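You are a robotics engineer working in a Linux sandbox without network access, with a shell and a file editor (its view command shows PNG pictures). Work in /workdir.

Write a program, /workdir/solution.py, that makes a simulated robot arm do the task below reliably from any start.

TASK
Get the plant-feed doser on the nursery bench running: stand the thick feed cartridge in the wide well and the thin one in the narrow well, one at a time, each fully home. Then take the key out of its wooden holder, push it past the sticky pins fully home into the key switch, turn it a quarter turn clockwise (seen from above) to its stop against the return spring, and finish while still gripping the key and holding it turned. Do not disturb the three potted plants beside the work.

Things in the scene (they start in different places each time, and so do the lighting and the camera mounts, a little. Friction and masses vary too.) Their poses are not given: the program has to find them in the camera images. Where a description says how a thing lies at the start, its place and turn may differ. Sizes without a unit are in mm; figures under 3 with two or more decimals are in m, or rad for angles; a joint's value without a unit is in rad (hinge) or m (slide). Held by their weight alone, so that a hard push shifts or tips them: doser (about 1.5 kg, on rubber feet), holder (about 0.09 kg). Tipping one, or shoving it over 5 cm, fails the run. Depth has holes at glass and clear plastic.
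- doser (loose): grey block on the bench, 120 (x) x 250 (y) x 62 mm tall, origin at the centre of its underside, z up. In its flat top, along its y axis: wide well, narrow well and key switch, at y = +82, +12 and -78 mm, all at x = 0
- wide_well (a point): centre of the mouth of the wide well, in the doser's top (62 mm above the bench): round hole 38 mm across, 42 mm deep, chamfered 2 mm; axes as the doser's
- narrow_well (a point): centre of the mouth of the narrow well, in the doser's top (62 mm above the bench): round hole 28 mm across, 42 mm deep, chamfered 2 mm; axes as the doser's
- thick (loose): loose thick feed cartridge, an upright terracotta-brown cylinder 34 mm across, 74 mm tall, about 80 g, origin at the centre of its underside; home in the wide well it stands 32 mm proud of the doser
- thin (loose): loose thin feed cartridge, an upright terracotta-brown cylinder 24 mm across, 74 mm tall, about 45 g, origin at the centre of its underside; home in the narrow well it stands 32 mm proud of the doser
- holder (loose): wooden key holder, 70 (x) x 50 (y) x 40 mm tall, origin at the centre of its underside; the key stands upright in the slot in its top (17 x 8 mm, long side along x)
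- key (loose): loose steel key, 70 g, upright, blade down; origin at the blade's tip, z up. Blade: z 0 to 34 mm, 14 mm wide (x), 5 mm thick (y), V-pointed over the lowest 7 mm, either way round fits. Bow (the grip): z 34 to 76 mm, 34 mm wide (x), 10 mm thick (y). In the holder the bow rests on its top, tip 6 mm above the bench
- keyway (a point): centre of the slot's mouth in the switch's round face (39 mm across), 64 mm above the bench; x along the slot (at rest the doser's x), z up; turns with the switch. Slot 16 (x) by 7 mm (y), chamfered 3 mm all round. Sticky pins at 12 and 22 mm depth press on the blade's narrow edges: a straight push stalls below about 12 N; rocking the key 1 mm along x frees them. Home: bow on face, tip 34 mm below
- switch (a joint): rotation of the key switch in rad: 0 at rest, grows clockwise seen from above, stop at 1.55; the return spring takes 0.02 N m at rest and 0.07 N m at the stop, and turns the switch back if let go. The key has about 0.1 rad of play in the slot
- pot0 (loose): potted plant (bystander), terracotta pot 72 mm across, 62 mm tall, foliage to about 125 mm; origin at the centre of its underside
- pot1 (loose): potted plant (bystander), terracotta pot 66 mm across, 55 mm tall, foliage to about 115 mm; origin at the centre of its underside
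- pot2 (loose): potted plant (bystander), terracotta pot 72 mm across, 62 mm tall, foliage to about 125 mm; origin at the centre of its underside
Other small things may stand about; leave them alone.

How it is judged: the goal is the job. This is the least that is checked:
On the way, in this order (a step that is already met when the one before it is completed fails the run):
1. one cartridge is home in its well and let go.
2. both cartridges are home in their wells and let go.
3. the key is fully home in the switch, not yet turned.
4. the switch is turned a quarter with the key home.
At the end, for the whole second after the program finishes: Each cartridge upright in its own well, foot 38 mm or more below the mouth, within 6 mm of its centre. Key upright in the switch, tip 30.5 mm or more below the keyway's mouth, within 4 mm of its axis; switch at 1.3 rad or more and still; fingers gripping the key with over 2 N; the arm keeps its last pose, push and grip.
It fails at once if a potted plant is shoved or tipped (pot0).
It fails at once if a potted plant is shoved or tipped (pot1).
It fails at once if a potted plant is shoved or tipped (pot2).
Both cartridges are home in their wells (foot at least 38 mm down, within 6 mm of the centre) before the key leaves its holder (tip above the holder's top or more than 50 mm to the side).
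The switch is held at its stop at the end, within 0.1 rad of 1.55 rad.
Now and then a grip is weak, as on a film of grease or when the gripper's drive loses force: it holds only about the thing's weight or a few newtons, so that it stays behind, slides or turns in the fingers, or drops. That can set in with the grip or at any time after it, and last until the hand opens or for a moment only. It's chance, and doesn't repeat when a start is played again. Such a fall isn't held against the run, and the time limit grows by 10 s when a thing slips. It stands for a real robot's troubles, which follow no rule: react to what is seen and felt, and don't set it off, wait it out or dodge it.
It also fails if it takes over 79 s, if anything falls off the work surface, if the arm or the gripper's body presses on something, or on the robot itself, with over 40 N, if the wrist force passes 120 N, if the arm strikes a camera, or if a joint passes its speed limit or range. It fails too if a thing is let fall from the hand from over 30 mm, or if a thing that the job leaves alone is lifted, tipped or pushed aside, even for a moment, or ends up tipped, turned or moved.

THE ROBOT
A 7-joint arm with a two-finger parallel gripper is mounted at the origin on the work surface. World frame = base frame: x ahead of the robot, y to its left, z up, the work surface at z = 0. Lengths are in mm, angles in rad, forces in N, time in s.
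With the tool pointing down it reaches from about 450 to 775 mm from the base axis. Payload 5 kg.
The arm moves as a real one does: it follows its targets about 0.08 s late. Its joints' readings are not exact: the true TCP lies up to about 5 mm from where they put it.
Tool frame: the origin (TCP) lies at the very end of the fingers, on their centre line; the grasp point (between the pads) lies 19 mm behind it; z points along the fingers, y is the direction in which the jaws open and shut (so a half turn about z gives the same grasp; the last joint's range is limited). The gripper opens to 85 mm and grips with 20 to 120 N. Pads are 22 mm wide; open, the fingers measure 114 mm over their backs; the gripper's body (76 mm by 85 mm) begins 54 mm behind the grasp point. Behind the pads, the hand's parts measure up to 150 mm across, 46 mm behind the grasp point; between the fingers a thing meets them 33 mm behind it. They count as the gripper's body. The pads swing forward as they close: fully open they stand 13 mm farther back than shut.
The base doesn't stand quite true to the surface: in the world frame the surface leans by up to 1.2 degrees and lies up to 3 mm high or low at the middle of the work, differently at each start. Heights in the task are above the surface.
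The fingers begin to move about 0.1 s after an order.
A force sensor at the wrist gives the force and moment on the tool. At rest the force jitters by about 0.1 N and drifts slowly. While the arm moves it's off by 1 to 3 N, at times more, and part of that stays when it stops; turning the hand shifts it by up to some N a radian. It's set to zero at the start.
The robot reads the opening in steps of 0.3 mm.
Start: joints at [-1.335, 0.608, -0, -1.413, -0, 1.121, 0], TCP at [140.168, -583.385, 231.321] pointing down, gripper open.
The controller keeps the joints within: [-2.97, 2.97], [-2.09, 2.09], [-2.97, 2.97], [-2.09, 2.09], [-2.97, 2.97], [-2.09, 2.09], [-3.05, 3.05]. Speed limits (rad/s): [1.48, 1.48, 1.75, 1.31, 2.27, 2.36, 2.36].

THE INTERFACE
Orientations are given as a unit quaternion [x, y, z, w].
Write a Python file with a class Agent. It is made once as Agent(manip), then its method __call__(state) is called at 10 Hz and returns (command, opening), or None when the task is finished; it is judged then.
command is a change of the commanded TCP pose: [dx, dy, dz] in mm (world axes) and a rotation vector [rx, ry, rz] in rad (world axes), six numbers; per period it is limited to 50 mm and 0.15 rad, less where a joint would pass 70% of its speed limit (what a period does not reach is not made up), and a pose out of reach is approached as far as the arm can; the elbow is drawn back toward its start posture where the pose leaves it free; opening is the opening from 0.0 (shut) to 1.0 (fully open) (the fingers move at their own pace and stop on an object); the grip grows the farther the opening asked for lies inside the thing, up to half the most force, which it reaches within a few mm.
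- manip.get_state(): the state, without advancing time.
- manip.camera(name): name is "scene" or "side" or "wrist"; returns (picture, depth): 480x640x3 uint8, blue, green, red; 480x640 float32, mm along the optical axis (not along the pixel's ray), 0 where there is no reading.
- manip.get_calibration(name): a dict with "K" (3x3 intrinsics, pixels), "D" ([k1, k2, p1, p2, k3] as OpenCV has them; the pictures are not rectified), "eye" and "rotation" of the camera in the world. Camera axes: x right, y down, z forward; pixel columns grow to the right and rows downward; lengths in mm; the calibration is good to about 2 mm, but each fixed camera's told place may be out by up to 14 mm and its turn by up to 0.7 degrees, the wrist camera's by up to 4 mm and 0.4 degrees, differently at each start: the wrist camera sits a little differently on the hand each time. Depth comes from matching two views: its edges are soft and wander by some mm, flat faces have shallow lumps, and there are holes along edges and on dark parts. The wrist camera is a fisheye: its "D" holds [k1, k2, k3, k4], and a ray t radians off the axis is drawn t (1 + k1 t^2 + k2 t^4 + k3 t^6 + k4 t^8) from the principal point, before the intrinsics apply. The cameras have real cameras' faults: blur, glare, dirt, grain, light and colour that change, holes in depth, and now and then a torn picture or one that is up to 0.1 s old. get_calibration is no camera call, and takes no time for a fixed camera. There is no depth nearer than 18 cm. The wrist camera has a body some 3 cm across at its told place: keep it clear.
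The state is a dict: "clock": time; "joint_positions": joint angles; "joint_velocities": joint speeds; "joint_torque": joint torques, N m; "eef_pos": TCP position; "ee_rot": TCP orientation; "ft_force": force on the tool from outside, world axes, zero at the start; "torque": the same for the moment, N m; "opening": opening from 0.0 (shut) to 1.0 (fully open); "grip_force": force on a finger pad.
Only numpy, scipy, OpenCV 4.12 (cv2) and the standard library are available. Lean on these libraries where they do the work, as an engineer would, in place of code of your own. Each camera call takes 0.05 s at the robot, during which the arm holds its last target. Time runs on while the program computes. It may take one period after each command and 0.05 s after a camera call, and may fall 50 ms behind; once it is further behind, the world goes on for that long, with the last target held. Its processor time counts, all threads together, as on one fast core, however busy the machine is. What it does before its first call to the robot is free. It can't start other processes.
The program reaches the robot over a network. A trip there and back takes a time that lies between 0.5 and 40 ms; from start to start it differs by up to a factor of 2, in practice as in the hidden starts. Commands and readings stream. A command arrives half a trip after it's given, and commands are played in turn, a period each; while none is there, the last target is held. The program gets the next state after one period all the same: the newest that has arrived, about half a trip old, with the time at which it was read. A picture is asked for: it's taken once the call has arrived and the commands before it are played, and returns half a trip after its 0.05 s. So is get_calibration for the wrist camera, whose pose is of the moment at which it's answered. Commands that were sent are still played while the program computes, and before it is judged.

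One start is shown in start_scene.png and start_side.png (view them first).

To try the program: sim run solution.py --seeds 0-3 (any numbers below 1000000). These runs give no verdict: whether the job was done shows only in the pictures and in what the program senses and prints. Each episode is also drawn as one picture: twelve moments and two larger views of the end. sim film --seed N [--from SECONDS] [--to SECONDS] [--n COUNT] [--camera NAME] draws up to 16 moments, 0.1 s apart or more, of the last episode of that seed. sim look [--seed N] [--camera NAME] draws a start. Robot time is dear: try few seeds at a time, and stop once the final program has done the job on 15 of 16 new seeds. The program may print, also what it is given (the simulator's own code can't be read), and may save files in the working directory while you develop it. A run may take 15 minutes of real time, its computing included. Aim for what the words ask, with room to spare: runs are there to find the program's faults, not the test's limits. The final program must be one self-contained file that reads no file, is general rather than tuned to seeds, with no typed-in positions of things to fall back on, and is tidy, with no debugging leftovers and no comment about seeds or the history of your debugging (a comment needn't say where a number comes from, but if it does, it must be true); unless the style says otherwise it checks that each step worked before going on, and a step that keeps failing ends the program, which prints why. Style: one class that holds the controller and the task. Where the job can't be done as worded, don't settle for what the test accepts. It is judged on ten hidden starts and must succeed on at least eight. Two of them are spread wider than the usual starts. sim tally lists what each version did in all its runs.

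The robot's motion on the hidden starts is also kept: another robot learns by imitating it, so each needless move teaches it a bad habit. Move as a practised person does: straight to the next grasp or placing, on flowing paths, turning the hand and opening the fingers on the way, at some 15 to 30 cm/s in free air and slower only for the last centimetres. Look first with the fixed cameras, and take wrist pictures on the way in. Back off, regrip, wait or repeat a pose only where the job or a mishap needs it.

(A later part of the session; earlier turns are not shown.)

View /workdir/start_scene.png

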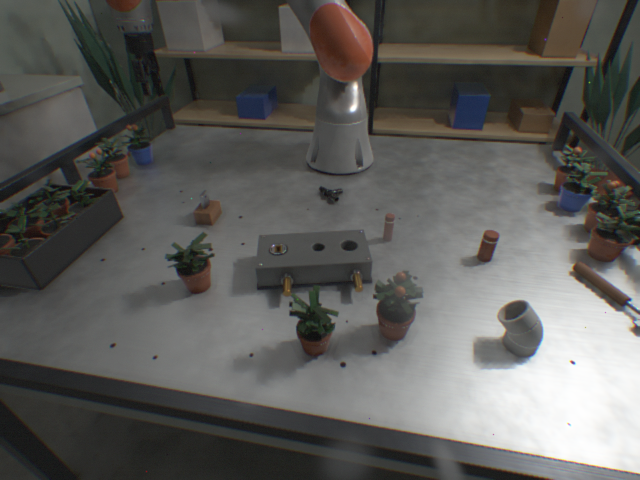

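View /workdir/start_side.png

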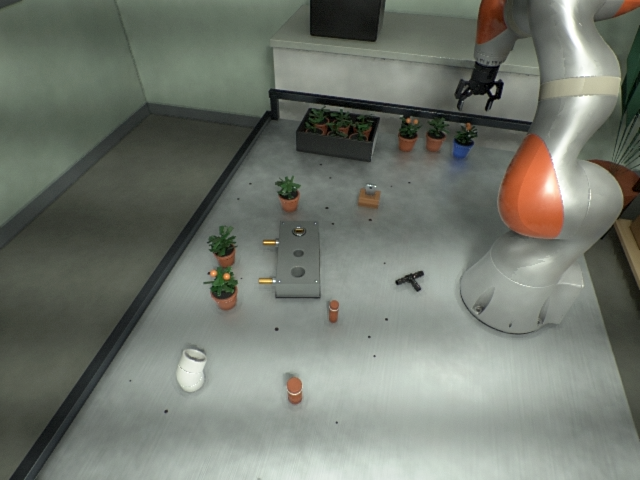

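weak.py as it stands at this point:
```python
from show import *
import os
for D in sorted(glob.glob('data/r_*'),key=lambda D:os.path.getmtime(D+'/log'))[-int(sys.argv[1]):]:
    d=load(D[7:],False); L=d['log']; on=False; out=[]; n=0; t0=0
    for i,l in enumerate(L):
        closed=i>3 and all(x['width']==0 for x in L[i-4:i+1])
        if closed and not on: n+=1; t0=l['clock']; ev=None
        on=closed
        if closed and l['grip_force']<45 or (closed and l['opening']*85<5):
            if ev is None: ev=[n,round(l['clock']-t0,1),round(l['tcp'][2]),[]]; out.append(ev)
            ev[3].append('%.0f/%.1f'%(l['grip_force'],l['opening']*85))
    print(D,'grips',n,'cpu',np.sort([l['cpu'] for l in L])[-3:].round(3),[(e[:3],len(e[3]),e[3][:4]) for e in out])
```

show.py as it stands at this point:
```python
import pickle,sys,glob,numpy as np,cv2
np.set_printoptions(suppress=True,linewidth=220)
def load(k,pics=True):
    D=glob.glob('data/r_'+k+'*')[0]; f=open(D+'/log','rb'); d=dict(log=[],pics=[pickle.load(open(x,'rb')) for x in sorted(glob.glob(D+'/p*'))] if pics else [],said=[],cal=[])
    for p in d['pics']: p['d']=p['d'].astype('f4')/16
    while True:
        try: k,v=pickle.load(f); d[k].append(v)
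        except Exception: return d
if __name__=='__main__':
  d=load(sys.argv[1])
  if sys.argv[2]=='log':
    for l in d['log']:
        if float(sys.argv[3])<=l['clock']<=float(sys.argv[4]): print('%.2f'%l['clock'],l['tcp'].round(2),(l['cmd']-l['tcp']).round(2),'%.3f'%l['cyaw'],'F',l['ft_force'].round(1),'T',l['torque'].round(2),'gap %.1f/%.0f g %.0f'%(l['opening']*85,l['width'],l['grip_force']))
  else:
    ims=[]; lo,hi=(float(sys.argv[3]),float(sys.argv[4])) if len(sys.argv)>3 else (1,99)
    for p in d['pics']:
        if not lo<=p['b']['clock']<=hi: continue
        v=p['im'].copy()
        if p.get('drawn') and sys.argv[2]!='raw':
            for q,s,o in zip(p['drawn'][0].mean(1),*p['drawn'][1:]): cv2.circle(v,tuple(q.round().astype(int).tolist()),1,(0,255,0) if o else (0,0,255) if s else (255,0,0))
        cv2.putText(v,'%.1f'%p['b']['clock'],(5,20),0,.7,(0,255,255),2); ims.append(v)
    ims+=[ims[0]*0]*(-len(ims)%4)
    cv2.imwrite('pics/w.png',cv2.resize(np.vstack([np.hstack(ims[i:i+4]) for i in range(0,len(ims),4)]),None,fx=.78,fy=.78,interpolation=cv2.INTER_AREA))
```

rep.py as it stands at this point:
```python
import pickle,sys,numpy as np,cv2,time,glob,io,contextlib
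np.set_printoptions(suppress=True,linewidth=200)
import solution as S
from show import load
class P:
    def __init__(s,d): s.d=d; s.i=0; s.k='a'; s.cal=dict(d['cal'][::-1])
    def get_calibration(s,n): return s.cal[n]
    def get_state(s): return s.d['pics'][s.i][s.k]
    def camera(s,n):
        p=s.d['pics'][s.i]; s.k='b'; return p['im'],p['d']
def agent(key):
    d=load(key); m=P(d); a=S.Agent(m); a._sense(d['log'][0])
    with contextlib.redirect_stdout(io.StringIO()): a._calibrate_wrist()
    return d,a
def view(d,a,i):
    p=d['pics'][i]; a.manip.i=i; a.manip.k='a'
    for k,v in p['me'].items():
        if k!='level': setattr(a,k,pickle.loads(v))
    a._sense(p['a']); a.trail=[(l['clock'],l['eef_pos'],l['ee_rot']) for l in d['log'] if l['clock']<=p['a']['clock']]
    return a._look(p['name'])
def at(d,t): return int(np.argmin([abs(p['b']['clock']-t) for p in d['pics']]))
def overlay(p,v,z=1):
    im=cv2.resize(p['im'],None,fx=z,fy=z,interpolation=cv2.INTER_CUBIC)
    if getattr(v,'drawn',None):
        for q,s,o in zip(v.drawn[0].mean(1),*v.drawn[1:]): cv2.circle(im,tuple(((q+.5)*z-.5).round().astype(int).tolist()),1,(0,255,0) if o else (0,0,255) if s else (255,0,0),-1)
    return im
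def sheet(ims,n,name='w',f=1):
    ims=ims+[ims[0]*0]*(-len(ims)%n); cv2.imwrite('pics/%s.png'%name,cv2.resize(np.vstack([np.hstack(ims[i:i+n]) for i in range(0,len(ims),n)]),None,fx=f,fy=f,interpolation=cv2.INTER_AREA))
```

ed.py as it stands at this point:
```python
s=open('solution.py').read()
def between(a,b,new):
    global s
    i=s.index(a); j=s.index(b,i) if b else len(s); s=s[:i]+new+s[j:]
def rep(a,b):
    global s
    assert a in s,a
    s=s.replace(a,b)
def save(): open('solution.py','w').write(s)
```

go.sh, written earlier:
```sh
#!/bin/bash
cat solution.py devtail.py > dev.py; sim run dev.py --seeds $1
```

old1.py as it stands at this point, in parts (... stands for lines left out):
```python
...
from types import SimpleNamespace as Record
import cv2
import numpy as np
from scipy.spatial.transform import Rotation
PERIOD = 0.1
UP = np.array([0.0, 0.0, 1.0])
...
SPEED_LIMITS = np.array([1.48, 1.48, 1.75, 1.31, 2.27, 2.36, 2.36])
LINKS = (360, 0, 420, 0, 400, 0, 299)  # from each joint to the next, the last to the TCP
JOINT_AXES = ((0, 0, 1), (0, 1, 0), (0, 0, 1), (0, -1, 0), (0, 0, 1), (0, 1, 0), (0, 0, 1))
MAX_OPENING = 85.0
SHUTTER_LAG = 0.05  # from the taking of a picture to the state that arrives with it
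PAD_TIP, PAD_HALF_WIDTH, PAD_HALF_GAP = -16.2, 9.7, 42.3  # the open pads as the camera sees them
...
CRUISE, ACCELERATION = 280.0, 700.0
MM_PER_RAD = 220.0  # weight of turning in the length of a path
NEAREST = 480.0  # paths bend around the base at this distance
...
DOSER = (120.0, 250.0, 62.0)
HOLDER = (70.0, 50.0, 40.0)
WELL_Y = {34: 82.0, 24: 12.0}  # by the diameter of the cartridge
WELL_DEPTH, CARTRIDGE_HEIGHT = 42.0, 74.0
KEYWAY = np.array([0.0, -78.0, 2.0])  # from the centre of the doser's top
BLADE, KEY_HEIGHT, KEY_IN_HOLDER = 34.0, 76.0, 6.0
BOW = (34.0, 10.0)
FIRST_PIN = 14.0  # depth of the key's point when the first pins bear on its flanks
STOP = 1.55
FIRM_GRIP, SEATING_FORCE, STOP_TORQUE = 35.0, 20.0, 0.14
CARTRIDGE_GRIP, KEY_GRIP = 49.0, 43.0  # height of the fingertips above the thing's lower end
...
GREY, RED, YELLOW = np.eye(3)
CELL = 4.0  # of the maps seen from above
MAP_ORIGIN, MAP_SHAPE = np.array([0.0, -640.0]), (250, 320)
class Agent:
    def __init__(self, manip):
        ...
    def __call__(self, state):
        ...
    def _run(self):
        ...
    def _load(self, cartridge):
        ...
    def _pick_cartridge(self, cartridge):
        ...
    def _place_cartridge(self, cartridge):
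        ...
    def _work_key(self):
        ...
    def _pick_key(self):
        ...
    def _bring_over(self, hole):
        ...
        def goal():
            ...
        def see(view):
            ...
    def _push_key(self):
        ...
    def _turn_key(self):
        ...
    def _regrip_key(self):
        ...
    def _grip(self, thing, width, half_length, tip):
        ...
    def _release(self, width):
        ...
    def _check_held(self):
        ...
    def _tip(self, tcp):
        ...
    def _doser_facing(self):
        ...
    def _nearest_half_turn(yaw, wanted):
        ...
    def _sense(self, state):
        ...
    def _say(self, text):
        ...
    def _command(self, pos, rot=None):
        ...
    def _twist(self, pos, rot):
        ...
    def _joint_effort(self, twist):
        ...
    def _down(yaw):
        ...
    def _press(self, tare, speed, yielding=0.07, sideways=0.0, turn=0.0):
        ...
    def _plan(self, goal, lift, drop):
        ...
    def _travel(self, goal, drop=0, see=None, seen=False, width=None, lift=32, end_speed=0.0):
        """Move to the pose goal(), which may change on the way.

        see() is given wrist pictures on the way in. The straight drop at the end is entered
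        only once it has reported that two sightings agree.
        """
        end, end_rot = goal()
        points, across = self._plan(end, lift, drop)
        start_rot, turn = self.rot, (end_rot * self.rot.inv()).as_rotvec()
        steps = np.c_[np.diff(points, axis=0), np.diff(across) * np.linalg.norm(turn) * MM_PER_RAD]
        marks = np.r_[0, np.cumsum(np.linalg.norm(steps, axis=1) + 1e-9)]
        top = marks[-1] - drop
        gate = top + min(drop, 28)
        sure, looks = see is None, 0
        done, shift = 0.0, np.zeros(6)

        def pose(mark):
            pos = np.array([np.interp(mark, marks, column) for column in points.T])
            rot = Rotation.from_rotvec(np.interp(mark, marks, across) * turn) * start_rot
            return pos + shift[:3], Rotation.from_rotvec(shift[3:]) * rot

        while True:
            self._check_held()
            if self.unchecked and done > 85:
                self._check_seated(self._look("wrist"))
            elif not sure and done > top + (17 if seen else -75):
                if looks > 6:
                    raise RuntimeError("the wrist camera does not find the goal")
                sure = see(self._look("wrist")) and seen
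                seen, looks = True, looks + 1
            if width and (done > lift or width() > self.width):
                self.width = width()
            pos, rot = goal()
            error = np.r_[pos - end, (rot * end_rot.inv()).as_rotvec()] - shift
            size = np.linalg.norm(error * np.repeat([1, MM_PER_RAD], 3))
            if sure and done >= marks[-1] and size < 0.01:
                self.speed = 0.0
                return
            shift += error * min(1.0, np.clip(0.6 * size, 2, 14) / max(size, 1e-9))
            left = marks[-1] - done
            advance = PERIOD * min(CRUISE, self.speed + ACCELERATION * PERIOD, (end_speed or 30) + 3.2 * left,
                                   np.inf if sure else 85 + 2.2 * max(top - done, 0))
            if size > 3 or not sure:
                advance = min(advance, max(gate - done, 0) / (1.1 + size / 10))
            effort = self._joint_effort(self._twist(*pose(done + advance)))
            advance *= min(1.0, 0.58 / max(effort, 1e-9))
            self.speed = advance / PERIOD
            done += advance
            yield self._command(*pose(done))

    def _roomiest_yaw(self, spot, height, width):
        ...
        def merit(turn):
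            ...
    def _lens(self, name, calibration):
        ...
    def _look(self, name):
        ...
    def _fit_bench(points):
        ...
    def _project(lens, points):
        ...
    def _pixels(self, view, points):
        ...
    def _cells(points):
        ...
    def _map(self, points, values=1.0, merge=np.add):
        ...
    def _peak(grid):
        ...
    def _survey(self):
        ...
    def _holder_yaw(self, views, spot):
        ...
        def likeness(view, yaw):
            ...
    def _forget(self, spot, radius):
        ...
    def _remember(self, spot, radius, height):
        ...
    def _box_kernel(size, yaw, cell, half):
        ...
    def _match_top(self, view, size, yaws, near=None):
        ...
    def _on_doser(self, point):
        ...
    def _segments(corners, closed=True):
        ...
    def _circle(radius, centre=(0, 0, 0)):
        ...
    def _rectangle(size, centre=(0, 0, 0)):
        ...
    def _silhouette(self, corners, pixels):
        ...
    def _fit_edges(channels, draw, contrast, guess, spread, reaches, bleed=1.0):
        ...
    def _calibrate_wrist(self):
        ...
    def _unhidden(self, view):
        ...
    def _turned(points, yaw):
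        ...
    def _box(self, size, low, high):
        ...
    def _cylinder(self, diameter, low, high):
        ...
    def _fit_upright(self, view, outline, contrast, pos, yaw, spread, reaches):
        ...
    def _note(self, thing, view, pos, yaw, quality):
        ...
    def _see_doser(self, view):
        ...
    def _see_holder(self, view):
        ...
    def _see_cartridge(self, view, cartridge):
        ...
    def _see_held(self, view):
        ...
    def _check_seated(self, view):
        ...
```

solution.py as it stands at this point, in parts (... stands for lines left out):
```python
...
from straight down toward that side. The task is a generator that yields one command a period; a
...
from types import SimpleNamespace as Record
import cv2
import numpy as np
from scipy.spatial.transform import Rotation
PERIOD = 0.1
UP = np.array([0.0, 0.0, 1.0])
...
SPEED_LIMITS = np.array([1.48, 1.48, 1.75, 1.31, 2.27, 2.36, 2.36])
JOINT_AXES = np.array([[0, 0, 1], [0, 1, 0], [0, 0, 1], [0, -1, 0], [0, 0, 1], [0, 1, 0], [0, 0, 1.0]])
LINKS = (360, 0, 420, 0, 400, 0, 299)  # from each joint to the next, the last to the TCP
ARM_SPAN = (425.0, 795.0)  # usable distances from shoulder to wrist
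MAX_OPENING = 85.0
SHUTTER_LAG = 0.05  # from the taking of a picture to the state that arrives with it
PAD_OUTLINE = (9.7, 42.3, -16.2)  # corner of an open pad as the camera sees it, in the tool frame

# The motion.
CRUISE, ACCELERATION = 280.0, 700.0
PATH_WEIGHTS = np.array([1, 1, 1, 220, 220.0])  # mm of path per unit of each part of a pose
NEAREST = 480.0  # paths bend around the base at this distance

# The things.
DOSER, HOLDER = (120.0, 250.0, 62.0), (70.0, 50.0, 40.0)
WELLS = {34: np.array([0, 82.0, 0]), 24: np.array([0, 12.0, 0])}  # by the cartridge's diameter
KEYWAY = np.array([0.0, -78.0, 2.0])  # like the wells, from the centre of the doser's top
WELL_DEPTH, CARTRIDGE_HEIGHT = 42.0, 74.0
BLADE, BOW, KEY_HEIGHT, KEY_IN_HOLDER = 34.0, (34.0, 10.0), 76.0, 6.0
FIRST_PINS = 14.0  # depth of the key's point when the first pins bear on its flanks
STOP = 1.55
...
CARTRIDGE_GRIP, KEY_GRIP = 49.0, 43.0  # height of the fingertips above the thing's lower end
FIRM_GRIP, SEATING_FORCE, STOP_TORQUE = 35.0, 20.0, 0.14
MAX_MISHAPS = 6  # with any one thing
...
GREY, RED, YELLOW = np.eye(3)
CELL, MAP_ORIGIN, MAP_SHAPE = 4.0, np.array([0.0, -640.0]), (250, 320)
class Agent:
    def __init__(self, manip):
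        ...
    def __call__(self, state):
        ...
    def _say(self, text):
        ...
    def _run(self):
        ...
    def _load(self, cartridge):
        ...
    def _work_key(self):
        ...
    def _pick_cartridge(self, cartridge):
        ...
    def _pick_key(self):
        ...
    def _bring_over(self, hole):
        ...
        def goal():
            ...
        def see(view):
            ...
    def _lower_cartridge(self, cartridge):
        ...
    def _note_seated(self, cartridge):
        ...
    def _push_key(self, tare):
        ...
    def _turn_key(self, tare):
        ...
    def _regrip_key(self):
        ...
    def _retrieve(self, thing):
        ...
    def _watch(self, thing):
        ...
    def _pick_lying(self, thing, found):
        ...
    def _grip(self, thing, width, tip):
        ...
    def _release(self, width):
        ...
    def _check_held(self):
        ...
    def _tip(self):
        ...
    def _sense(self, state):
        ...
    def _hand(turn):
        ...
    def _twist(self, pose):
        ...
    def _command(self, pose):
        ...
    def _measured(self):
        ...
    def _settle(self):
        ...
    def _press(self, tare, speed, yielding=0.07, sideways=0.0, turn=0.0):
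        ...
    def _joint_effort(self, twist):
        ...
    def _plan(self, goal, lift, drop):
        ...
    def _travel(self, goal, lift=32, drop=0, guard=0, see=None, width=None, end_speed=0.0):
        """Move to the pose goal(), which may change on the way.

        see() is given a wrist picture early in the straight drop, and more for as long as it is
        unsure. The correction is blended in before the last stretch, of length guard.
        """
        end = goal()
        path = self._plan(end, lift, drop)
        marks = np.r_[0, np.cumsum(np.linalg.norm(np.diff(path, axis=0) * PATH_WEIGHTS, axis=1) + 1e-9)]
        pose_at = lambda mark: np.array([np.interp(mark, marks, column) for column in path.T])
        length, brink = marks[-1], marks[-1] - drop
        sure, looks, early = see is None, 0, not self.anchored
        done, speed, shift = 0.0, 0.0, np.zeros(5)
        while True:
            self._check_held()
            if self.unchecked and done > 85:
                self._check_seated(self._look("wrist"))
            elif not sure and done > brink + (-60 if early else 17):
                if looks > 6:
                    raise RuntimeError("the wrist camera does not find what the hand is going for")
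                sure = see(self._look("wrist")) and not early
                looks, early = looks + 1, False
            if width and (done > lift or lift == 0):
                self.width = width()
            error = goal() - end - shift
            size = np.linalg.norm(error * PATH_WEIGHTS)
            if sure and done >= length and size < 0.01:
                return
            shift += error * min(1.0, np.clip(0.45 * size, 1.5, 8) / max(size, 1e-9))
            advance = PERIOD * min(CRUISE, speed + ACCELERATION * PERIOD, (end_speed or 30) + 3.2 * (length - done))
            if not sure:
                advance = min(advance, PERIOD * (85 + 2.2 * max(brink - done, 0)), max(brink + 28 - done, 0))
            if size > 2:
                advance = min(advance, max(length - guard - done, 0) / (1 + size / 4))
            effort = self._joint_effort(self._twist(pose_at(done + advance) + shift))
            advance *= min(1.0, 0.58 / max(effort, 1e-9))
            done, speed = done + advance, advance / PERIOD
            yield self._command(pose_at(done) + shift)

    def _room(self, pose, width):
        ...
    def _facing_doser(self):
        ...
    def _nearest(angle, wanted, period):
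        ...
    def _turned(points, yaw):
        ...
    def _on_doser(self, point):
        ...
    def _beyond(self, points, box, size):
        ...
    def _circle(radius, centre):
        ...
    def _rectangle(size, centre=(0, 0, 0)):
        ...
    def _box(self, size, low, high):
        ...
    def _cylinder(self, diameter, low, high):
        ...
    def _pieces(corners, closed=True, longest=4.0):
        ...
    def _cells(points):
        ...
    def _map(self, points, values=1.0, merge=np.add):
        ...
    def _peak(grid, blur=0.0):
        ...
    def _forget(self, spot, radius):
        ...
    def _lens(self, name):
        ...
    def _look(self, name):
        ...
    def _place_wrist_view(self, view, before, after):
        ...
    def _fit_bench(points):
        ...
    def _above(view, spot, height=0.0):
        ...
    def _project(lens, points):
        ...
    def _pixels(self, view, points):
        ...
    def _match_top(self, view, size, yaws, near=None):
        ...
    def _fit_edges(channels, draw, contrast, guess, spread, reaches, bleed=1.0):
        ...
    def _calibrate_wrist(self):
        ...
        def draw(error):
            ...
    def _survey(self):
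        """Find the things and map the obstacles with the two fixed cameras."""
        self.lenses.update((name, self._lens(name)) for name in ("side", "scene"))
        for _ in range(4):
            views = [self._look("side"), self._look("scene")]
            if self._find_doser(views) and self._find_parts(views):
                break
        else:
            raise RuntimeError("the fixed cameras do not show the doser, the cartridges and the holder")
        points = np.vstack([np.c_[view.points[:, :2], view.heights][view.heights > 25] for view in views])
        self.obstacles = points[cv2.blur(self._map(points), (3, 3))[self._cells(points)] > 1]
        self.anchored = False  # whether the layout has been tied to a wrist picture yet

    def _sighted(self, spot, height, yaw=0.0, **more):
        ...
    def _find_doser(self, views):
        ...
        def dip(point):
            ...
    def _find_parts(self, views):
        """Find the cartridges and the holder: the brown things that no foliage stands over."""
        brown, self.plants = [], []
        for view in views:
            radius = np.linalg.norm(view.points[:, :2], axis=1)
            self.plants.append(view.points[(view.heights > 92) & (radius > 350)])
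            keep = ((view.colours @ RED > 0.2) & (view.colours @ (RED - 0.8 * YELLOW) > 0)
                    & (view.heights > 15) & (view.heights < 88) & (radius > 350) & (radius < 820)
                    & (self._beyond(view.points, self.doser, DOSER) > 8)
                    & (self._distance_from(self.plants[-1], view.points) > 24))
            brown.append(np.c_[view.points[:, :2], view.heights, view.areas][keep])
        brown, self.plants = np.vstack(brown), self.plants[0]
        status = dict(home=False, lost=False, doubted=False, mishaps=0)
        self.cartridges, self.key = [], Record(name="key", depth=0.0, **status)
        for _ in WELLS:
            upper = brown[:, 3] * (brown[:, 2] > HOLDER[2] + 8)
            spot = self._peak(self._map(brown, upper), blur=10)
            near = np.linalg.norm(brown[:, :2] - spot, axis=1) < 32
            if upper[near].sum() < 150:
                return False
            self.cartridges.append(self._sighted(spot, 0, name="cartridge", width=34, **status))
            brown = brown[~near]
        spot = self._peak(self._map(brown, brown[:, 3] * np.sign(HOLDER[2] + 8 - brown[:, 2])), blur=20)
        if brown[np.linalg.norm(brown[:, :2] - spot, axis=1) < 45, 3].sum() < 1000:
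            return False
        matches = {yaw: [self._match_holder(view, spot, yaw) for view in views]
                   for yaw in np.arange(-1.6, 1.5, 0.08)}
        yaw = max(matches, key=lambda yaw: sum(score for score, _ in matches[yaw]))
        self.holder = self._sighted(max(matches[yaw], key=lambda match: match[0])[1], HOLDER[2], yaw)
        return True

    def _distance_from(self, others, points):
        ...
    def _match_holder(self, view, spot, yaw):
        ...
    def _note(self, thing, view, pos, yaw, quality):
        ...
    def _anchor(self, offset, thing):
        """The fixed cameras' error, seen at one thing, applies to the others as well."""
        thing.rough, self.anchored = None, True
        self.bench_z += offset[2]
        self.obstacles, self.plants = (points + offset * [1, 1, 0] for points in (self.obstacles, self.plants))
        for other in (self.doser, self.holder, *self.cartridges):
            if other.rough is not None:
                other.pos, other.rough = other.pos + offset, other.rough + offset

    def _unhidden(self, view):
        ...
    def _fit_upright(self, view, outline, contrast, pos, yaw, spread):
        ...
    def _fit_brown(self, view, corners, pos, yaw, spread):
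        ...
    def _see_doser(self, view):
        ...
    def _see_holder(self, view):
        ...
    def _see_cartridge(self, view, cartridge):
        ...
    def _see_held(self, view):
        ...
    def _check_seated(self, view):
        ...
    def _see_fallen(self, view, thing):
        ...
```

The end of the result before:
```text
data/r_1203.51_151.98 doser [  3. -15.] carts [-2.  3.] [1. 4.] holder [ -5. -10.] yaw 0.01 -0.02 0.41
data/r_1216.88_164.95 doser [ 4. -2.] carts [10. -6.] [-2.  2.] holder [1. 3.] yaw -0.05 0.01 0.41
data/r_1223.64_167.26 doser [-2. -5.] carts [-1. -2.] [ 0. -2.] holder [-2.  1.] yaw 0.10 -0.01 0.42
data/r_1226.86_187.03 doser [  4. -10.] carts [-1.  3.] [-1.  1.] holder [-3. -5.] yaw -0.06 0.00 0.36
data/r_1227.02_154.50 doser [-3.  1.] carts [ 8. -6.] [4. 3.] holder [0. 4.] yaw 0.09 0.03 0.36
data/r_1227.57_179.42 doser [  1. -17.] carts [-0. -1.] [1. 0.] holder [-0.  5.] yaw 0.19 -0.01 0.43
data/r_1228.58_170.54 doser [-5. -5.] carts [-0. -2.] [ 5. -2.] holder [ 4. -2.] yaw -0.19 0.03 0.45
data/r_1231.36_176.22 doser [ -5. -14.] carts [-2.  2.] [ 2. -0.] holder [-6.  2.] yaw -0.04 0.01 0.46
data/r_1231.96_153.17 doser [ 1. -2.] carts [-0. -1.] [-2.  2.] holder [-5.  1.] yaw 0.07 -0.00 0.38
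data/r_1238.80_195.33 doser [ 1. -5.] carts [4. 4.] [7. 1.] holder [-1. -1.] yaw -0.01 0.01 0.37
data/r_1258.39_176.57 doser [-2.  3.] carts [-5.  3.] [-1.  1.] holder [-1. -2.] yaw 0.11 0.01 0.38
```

```bash
cd /workdir; rm -rf data/r_*; ./go.sh 11-14 > out.txt; cut -c1-170 out.txt; python3 weak.py 4
```

```text
seed 11: ran (33.89 s, 0.53 s of it while the program computed)
  peaks (forces smoothed over 0.04 s; joint_speed as a share of its limit): {'wrist_N': 39.41, 'joint_speed': 0.55}
  printed:
    log r_1205.45_194.00
    [ 4.9 s]    cartridge d=[-7.  15.3 -3.4] drift 31.5 q 0.83 False
    [ 5.5 s]    cartridge d=[  5.1 -15.1   6.8] drift 2.0 q 0.82 False
    [ 5.6 s]    cartridge d=[ 0.3 -0.3 -0.2] drift 1.3 q 0.79 True
    [ 9.2 s]    held [-0.7  0.  49. ] pitch -0.00 True
    [ 9.2 s]    doser d=[-2.2 -2.2 -1.7] drift 0.2 q 0.90 True
    [12.0 s] the 34 mm cartridge is home
    [13.2 s]    cartridge d=[4.8 2.7 1.2] drift 0.2 q 0.82 True
    [16.3 s]    held [-0.2  0.  49. ] pitch -0.00 True
    [16.3 s]    doser d=[-0.5 -0.2 -0.5] drift 0.4 q 0.93 True
    [19.2 s] the 24 mm cartridge is home
    [20.9 s]    holder d=[-4.4 -7.5 -5.8] drift 0.0 q 0.90 False
    [21.1 s]    holder d=[-0.1  0.1 -0.2] drift 1.1 q 0.90 True
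    [26.7 s]    held [-0.6  0.  43. ] pitch 0.00 True
    [26.7 s]    doser d=[-0.7 -0.4 -1.1] drift 0.0 q 0.79 True
    [30.1 s] the key is home, bearing 34 N on the switch
    [32.6 s] the stop is felt after 1.78 rad, with 0.29 N m
    [32.6 s] done: both cartridges are home and the key is held at the stop
seed 12: ran (30.49 s, 0.53 s of it while the program computed)
  peaks (forces smoothed over 0.04 s; joint_speed as a share of its limit): {'wrist_N': 28.35, 'joint_speed': 0.46}
  printed:
    log r_1213.94_189.67
    [ 4.6 s]    cartridge d=[-5.5 -9.5 -1.5] drift 31.2 q 0.83 False
    [ 5.2 s]    cartridge d=[-0.1  0.8 -0.8] drift 0.5 q 0.93 True
    [ 7.9 s]    held [-0.2  0.  49. ] pitch -0.00 True
    [ 7.9 s]    doser d=[ 5.1  0.3 -0.2] drift 0.3 q 0.71 True
    [10.7 s] the 34 mm cartridge is home
    [12.0 s]    cartridge d=[-0.6  4.3 -0.2] drift 0.0 q 0.76 True
    [15.1 s]    held [-0.5  0.  49. ] pitch 0.00 True
    [15.1 s]    doser d=[ 0.  -0.1  0.1] drift 0.3 q 0.77 True
    [18.2 s] the 24 mm cartridge is home
    [20.0 s]    holder d=[-9.9 -8.8 -0.8] drift 0.3 q 0.85 True
    [23.4 s]    held [ 0.  0. 43.] pitch 0.00 True
    [23.4 s]    doser d=[-0.1 -0.6 -0. ] drift 0.4 q 0.77 True
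    [26.8 s] the key is home, bearing 23 N on the switch
    [29.2 s] the stop is felt after 1.76 rad, with 0.22 N m
    [29.2 s] done: both cartridges are home and the key is held at the stop
seed 13: ran (33.7 s, 0.42 s of it while the program computed)
  peaks (forces smoothed over 0.04 s; joint_speed as a share of its limit): {'wrist_N': 33.75, 'joint_speed': 0.43}
  printed:
    log r_1243.74_175.74
    [ 4.8 s]    cartridge d=[  4.  -10.    6.8] drift 32.5 q 0.85 False
    [ 5.4 s]    cartridge d=[-0.2  1.3  0.2] drift 1.3 q 0.81 True
    [ 8.0 s]    held [-0.1  0.  49. ] pitch -0.00 True
    [ 8.0 s]    doser d=[ 4.   1.2 -3.7] drift 0.1 q 0.93 False
    [ 8.1 s]    held [-0.2  0.  49. ] pitch -0.00 True
    [ 8.1 s]    doser d=[-0.1  0.1 -1.2] drift 0.6 q 0.97 True
    [10.8 s] the 34 mm cartridge is home
    [12.0 s]    cartridge d=[-0.2  3.4 -5. ] drift 0.4 q 0.82 False
    [12.2 s]    cartridge d=[-0.2  0.4  0.3] drift 0.5 q 0.81 True
    [13.7 s] the cartridge has slipped out of the fingers
    [14.6 s]    cartridge d=[-0.2 -0.4  0.4] drift 0.3 q 0.83 True
    [17.4 s]    held [-0.4  0.  49. ] pitch -0.00 True
    [17.4 s]    doser d=[ 0.  -0.1  0.1] drift 0.4 q 0.86 True
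    [20.3 s] the 24 mm cartridge is home
    [22.5 s]    holder d=[-4.3 -3.5 -3.8] drift 0.3 q 0.83 False
    [22.7 s]    holder d=[-0.1 -1.3 -4.1] drift 1.5 q 0.80 True
    [26.5 s]    held [-1.6  0.  43. ] pitch 0.00 True
    [26.5 s]    doser d=[-0.2 -0.5 -0.4] drift 0.1 q 0.76 True
    [29.9 s] the key is home, bearing 29 N on the switch
    [32.4 s] the stop is felt after 1.78 rad, with 0.27 N m
    [32.4 s] done: both cartridges are home and the key is held at the stop
seed 14: ran (30.72 s, 0.43 s of it while the program computed)
  peaks (forces smoothed over 0.04 s; joint_speed as a share of its limit): {'wrist_N': 40.44, 'joint_speed': 0.62}
  printed:
    log r_1227.82_172.15
    [ 4.7 s]    cartridge d=[-1.1 -8.4  2.1] drift 30.1 q 0.90 False
    [ 5.3 s]    cartridge d=[-0.4  0.6 -0.7] drift 0.9 q 0.92 True
    [ 8.1 s]    held [ 0.1  0.  49. ] pitch -0.00 True
    [ 8.1 s]    doser d=[-0.9  2.4 -1.7] drift 0.2 q 0.83 True
    [10.9 s] the 34 mm cartridge is home
    [12.6 s]    cartridge d=[ 2.8  1.9 -1.3] drift 0.5 q 0.88 True
    [16.2 s]    held [-0.1  0.  49. ] pitch -0.00 True
    [16.2 s]    doser d=[-0.  0.  0.] drift 0.2 q 0.90 True
    [19.5 s] the 24 mm cartridge is home
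    [20.7 s]    holder d=[-6.3 -7.5  1.3] drift 0.3 q 0.88 True
    [23.7 s]    held [ 0.6  0.  43. ] pitch 0.00 True
    [23.7 s]    doser d=[-0.  -0.7 -0.1] drift 0.1 q 0.86 True
    [26.9 s] the key is home, bearing 25 N on the switch
    [29.4 s] the stop is felt after 1.78 rad, with 0.29 N m
    [29.4 s] done: both cartridges are home and the key is held at the stop
seed 11 drawn, picture: /workdir/pics/film_31_11.png
seed 12 drawn, picture: /workdir/pics/film_31_12.png
seed 13 drawn, picture: /workdir/pics/film_31_13.png
seed 14 drawn, picture: /workdir/pics/film_31_14.png
4 run
data/r_1213.94_189.67 grips 3 cpu [0.064 0.067 0.562] []
data/r_1227.82_172.15 grips 3 cpu [0.05 0.05 0.56] []
data/r_1205.45_194.00 grips 3 cpu [0.061 0.067 0.549] []
data/r_1243.74_175.74 grips 4 cpu [0.051 0.055 0.558] [([2, 0.2, 68], 2, ['5/23.5', '0/23.9'])]
```

```bash
cd /workdir; cat > plot.py <<'E'
from show import *
rows=[]
for k in sys.argv[1:]:
    L=load(k,False)['log']; t=np.array([l['clock'] for l in L]); P=np.array([l['tcp'] for l in L]); T=max(36,t[-1])
    im=np.full((480,1900,3),255,'u1'); v=np.r_[0,np.linalg.norm(np.diff(P,axis=0),axis=1)/np.diff(t)]
    for s in range(int(T)+1): cv2.line(im,(int(s/T*1450),0),(int(s/T*1450),480),(230,230,230)); cv2.putText(im,str(s),(int(s/T*1450),475),0,.4,(0,0,0))
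    for y in (0,100,200,300): cv2.line(im,(0,int(450-y*1.4)),(1450,int(450-y*1.4)),(200,200,200))
    for y,c in [(v,(0,0,255)),(P[:,2],(255,0,0)),(np.array([l['opening']*85 for l in L]),(0,150,0)),(np.array([l['ft_force'][2] for l in L])*2,(0,0,0)),(np.array([l['cyaw'] for l in L])*40+200,(200,0,200))]:
        cv2.polylines(im,[np.c_[t/T*1450,450-y*1.4].astype('i4')],False,c,1,cv2.LINE_AA)
    cv2.polylines(im,[np.c_[1690+P[:,1]*.36,P[:,0]*.36-30].astype('i4')],False,(0,0,0),1,cv2.LINE_AA)
    cv2.polylines(im,[np.c_[1690+P[:,1]*.36,470-P[:,2]*.72].astype('i4')],False,(255,0,0),1,cv2.LINE_AA)
    rows.append(im)
cv2.imwrite('pics/p.png',np.vstack(rows))
E
python3 plot.py 1205.45 1213.94 1243.74
```

View /workdir/pics/p.png

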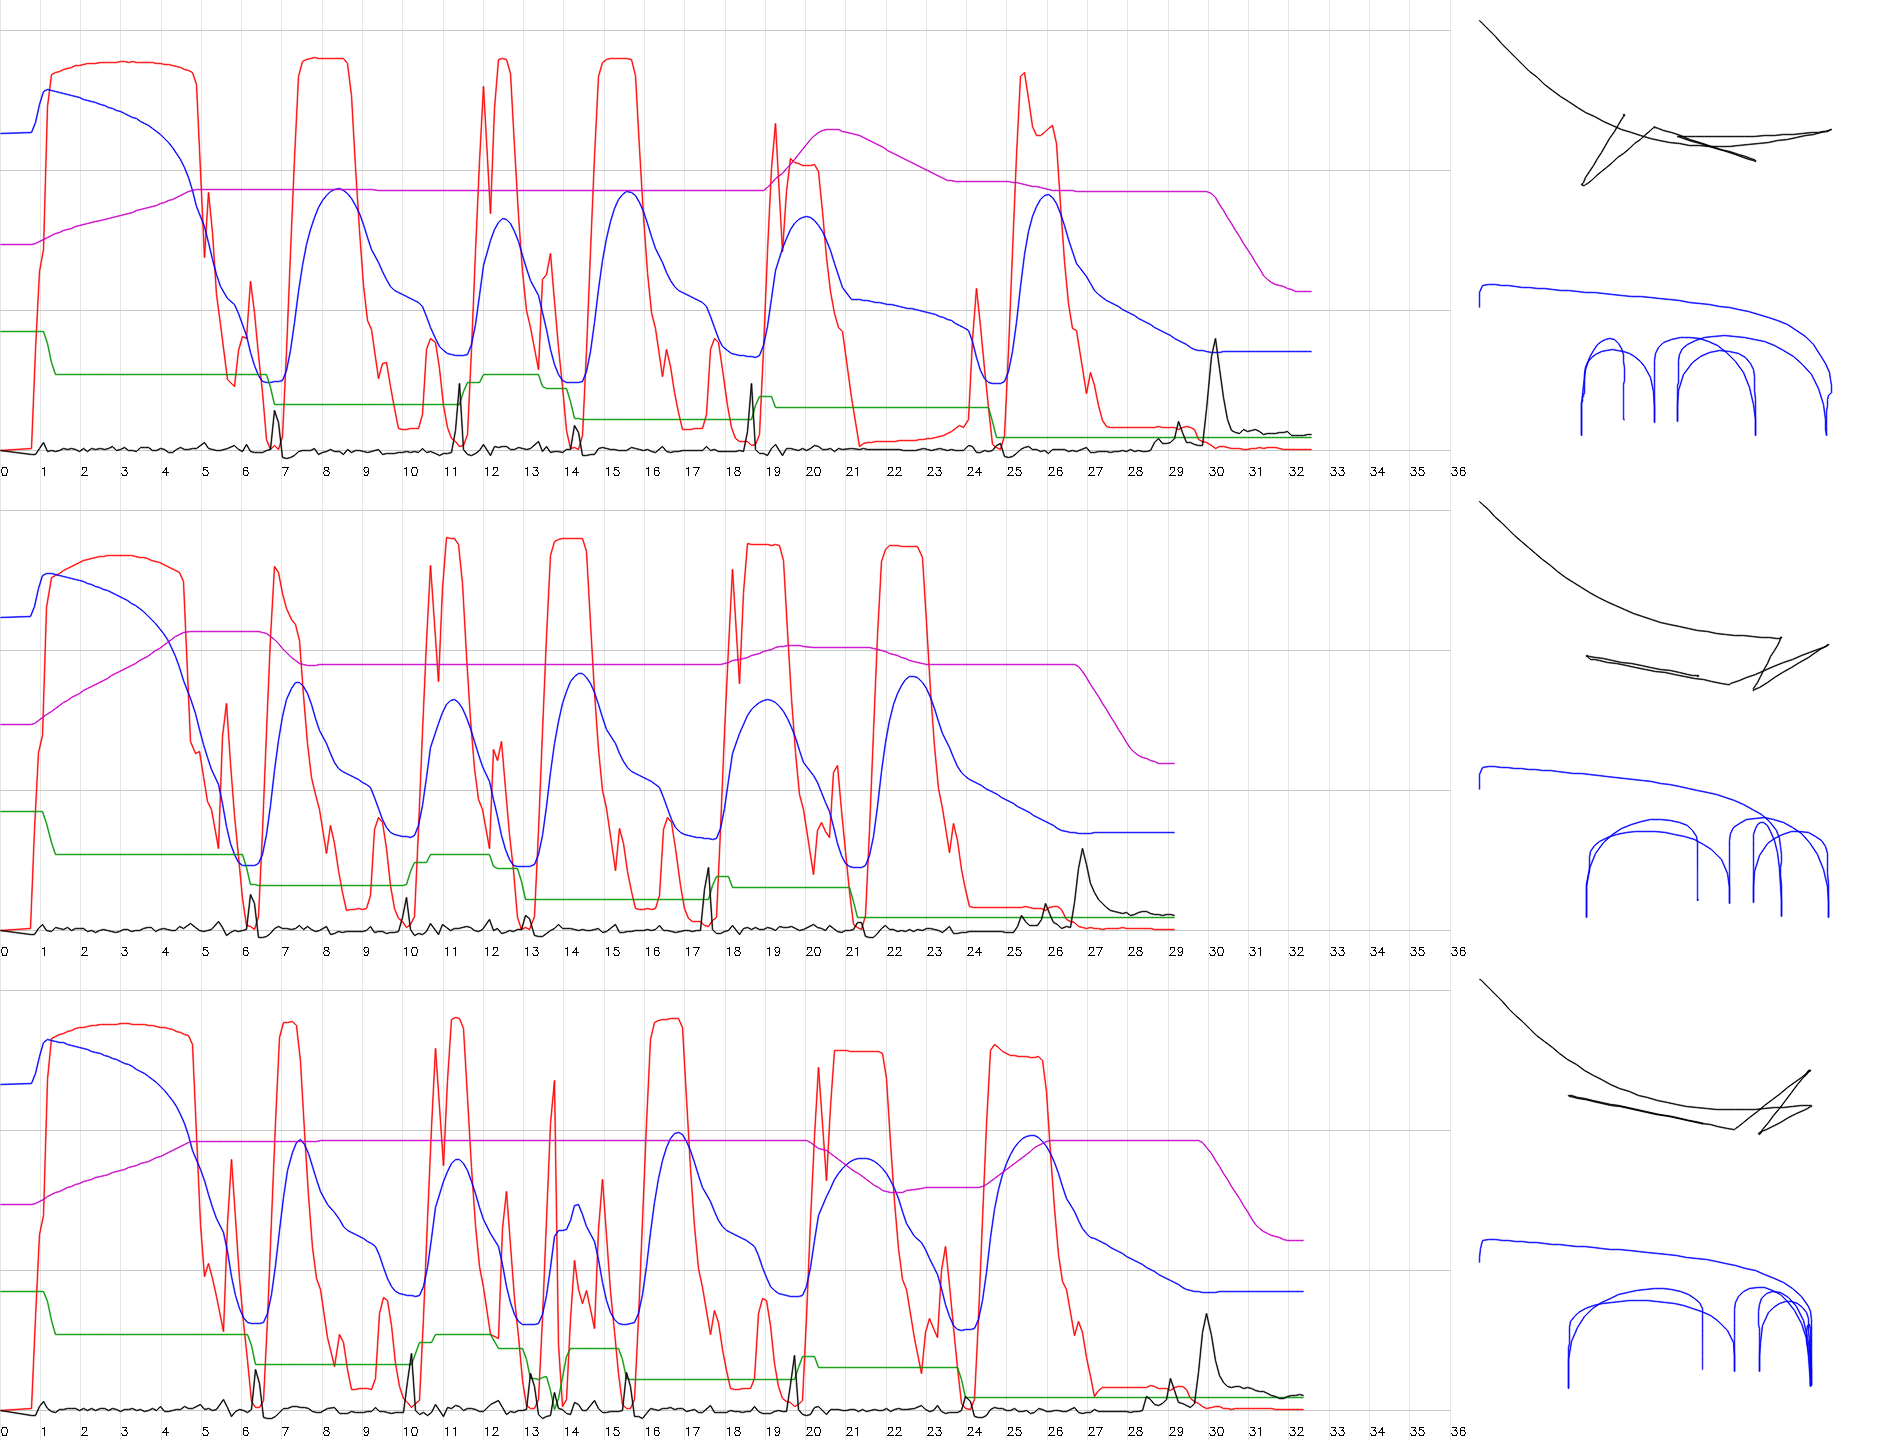

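```bash
cd /workdir; cat > t6.py <<'E'
from rep import *
from solution import *
ims=[]
for key in sys.argv[1:]:
    d=load(key); m=P(d); cam=m.camera
    def camera(n):
        m.i=next(i for i,p in enumerate(d['pics']) if p['name']==n); return cam(n)
    m.camera=camera; a=S.Agent(m); a._sense(d['log'][0]); a._calibrate_wrist(); rec={}
    o=a._match_holder
    def mh(v,s,y): r=o(v,s,y); rec.setdefault(id(v),(v,[]))[1].append((y,r[0])); return r
    a._match_holder=mh; a._survey(); h=pickle.loads(d['pics'][-1]['me']['holder']); print(key,a.holder.yaw,h.yaw,a.holder.pos,h.pos)
    for (v,l),n in zip(rec.values(),('side','scene')):
        print(np.array(l)[::2,1].round(2)); c=a._pixels(v,a._above(v,a.holder.pos,25)); p=next(p for p in d['pics'] if p['name']==n)
        ims+=[cv2.resize(cv2.getRectSubPix(p['im'],(70,70),tuple(c)),None,fx=5,fy=5),cv2.cvtColor(cv2.resize(np.clip(cv2.getRectSubPix(v.channels,(70,70),tuple(c))[...,1]*400,0,255).astype('u1'),None,fx=5,fy=5),8)]
sheet(ims,4)
E
python3 t6.py 1205.45 1213.94 1227.82
```

View /workdir/pics/w.png

```text
1205.45 0.720000000000002 2.9297245883382375 [ 598.871183   -293.883017     32.56320814] [ 595.48107379 -301.00692038   38.67987012]
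[0.85 0.78 0.78 0.86 0.9  0.92 0.93 0.95 0.95 0.95 0.95 0.92 0.91 0.92 0.91 0.91 0.9  0.9  0.89 0.87]
[0.57 0.56 0.56 0.57 0.61 0.6  0.59 0.59 0.59 0.6  0.62 0.63 0.66 0.68 0.71 0.69 0.66 0.63 0.61 0.59]
1213.94 0.0800000000000014 0.03738766346643253 [ 581.56801549 -274.72087104   38.52584296] [ 570.63705587 -287.63901411   35.67858227]
[0.84 0.78 0.77 0.84 0.87 0.87 0.86 0.88 0.9  0.9  0.91 0.92 0.91 0.89 0.87 0.87 0.86 0.86 0.86 0.86]
[0.74 0.74 0.75 0.76 0.76 0.76 0.77 0.76 0.77 0.78 0.79 0.78 0.73 0.68 0.63 0.68 0.72 0.75 0.76 0.75]
1227.82 0.24000000000000155 0.18406512301647424 [ 613.61956082 -270.33607432   35.30488841] [ 607.72637302 -281.38578559   35.75995734]
[0.88 0.84 0.78 0.87 0.9  0.91 0.88 0.89 0.91 0.91 0.93 0.94 0.95 0.92 0.89 0.89 0.88 0.88 0.89 0.89]
[0.59 0.6  0.62 0.65 0.68 0.66 0.64 0.66 0.69 0.72 0.74 0.78 0.79 0.75 0.7  0.68 0.65 0.61 0.58 0.58]
```

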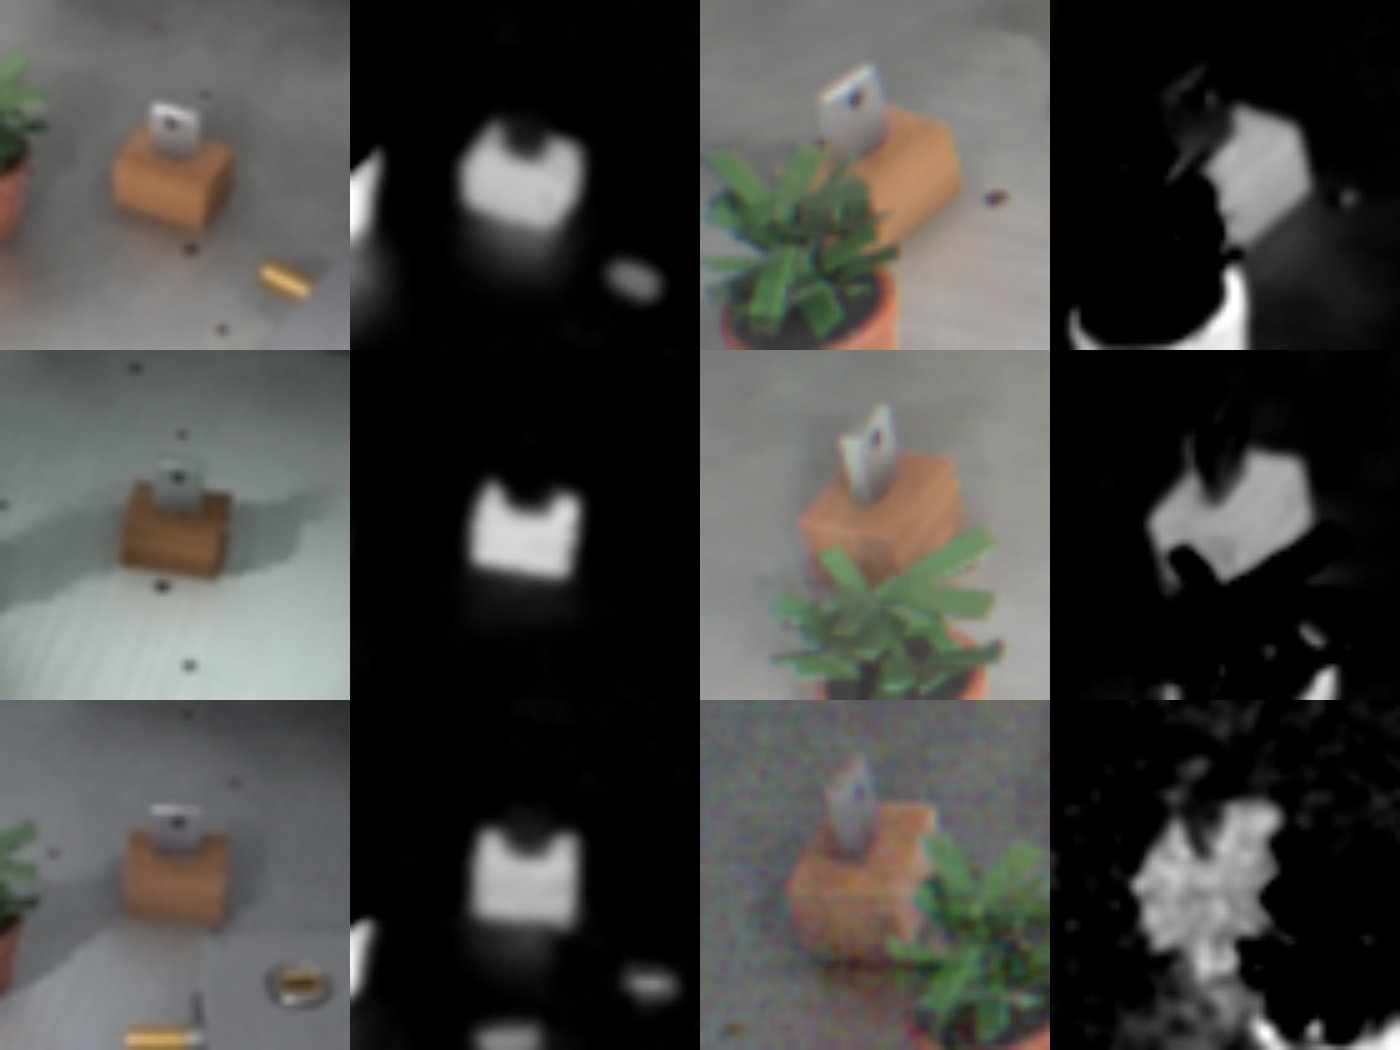

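```bash
cd /workdir; python3 - <<'E'
from ed import *
rep("yaw = max(matches, key=lambda yaw: sum(score for score, _ in matches[yaw]))","yaw = min(matches, key=lambda yaw: np.prod([1 - score for score, _ in matches[yaw]]))")
rep("sure, looks, early = see is None, 0, not self.anchored","sure, looks = see is None, 0")
rep("brink + (-60 if early else 17)","brink + 17")
rep('''                sure = see(self._look("wrist")) and not early
                looks, early = looks + 1, False
''','''                sure, looks = see(self._look("wrist")), looks + 1
''')
rep("        self.anchored = False  # whether the layout has been tied to a wrist picture yet\n","")
rep("thing.rough, self.anchored = None, True","thing.rough = None")
rep("        end = goal()\n        path","        end = goal()\n        lift *= self.pose[2] < self.bench_z + 130\n        path")
rep("np.clip(0.45 * size, 1.5, 8)","np.clip(0.45 * size, 1.5, 8 + min(size / 6, 14))")
rep('''            if not sure:
                advance = min(advance, PERIOD * (85 + 2.2 * max(brink - done, 0)), max(brink + 28 - done, 0))
''','''            if drop:
                advance = min(advance, PERIOD * (DESCENT + 2.2 * max(brink - done, 0)))
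            if not sure:
                advance = min(advance, max(brink + 28 - done, 0))
''')
rep("CRUISE, ACCELERATION = 280.0, 700.0","CRUISE, DESCENT, ACCELERATION = 280.0, 90.0, 700.0")
save()
E
cat > droptail.py <<'E'

_B2=Agent
class Agent(_B2):
    n=0; dropped=False
    def __call__(s,st):
        c=super().__call__(st)
        h=s.held
        if c is not None and h and not s.dropped and (h.thing is s.key if WHAT=='key' else h.width==WHAT) and np.linalg.norm(s.tcp[:2]-h.taken_at)>DIST:
            s.dropped=True; s.n=2; s.w=h.width; print('   DROP at',s.tcp.round())
        if s.n>0 and c is not None:
            s.n-=1; return c[0],(s.w+1)/85
        return c
E
cat > drop.sh <<'E'
#!/bin/bash
(cat solution.py devtail.py; echo "WHAT=$2; DIST=$3"; cat droptail.py) > devdrop.py; sim run devdrop.py --seeds $1 | cut -c1-200
E
chmod +x drop.sh; ./drop.sh 12 34 40
```

```text
seed 12: ran (35.92 s, 0.36 s of it while the program computed)
  peaks (forces smoothed over 0.04 s; joint_speed as a share of its limit): {'wrist_N': 25.51, 'joint_speed': 0.7}
  printed:
    log r_1213.94_189.67
    [ 4.7 s]    cartridge d=[-1.2 -8.6 -1.7] drift 0.4 q 0.83 True
       DROP at [564. 232. 156.]
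    [ 7.2 s] the cartridge has slipped out of the fingers
    [ 8.8 s]    fallen {'foot': array([635.66, 183.65,  75.25]), 'axis': array([ 0.51, -0.86, -0.  ]), 'support': np.float64(59.0)}
    [ 9.2 s]    fallen {'foot': array([635.48, 183.51,  75.21]), 'axis': array([ 0.51, -0.86, -0.  ]), 'support': np.float64(59.02)}
    [ 9.2 s] the cartridge lies on its side
    [18.4 s]    held [-52.7  -0.   10.3] pitch 1.12 False
    [18.4 s]    doser d=[-0.   3.5 -0.7] drift 0.7 q 0.84 True
    [20.2 s] the cartridge is blocked -2 mm into its well
    [21.2 s]    held [-52.7  -0.   10.3] pitch 1.12 False
    [21.2 s]    doser d=[ 0.   0.4 -0.7] drift 0.3 q 0.86 True
    [23.1 s] the cartridge is blocked -2 mm into its well
    [24.1 s]    held [-52.7  -0.   10.3] pitch 1.12 False
    [24.1 s]    doser d=[-0.1  0.2 -0. ] drift 0.3 q 0.87 True
    [26.0 s] the cartridge is blocked -2 mm into its well
    [27.0 s]    held [-52.7  -0.   10.3] pitch 1.12 False
    [27.0 s]    doser d=[ 0.3 -0.2 -0. ] drift 0.2 q 0.85 True
    [28.8 s] the cartridge is blocked -2 mm into its well
    [29.8 s]    held [-52.7  -0.   10.3] pitch 1.12 False
    [29.8 s]    doser d=[-0.1  0.  -0.7] drift 0.3 q 0.88 True
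    [31.7 s] the cartridge is blocked -2 mm into its well
    [32.7 s]    held [-52.7  -0.   10.3] pitch 1.12 False
    [32.7 s]    doser d=[0. 0. 0.] drift 0.3 q 0.89 True
    [34.6 s] the cartridge is blocked -2 mm into its well
    [34.6 s] giving up: the cartridge keeps failing: the cartridge is blocked -2 mm into its well
seed 12 drawn, picture: /workdir/pics/film_32_12.png
1 run
```

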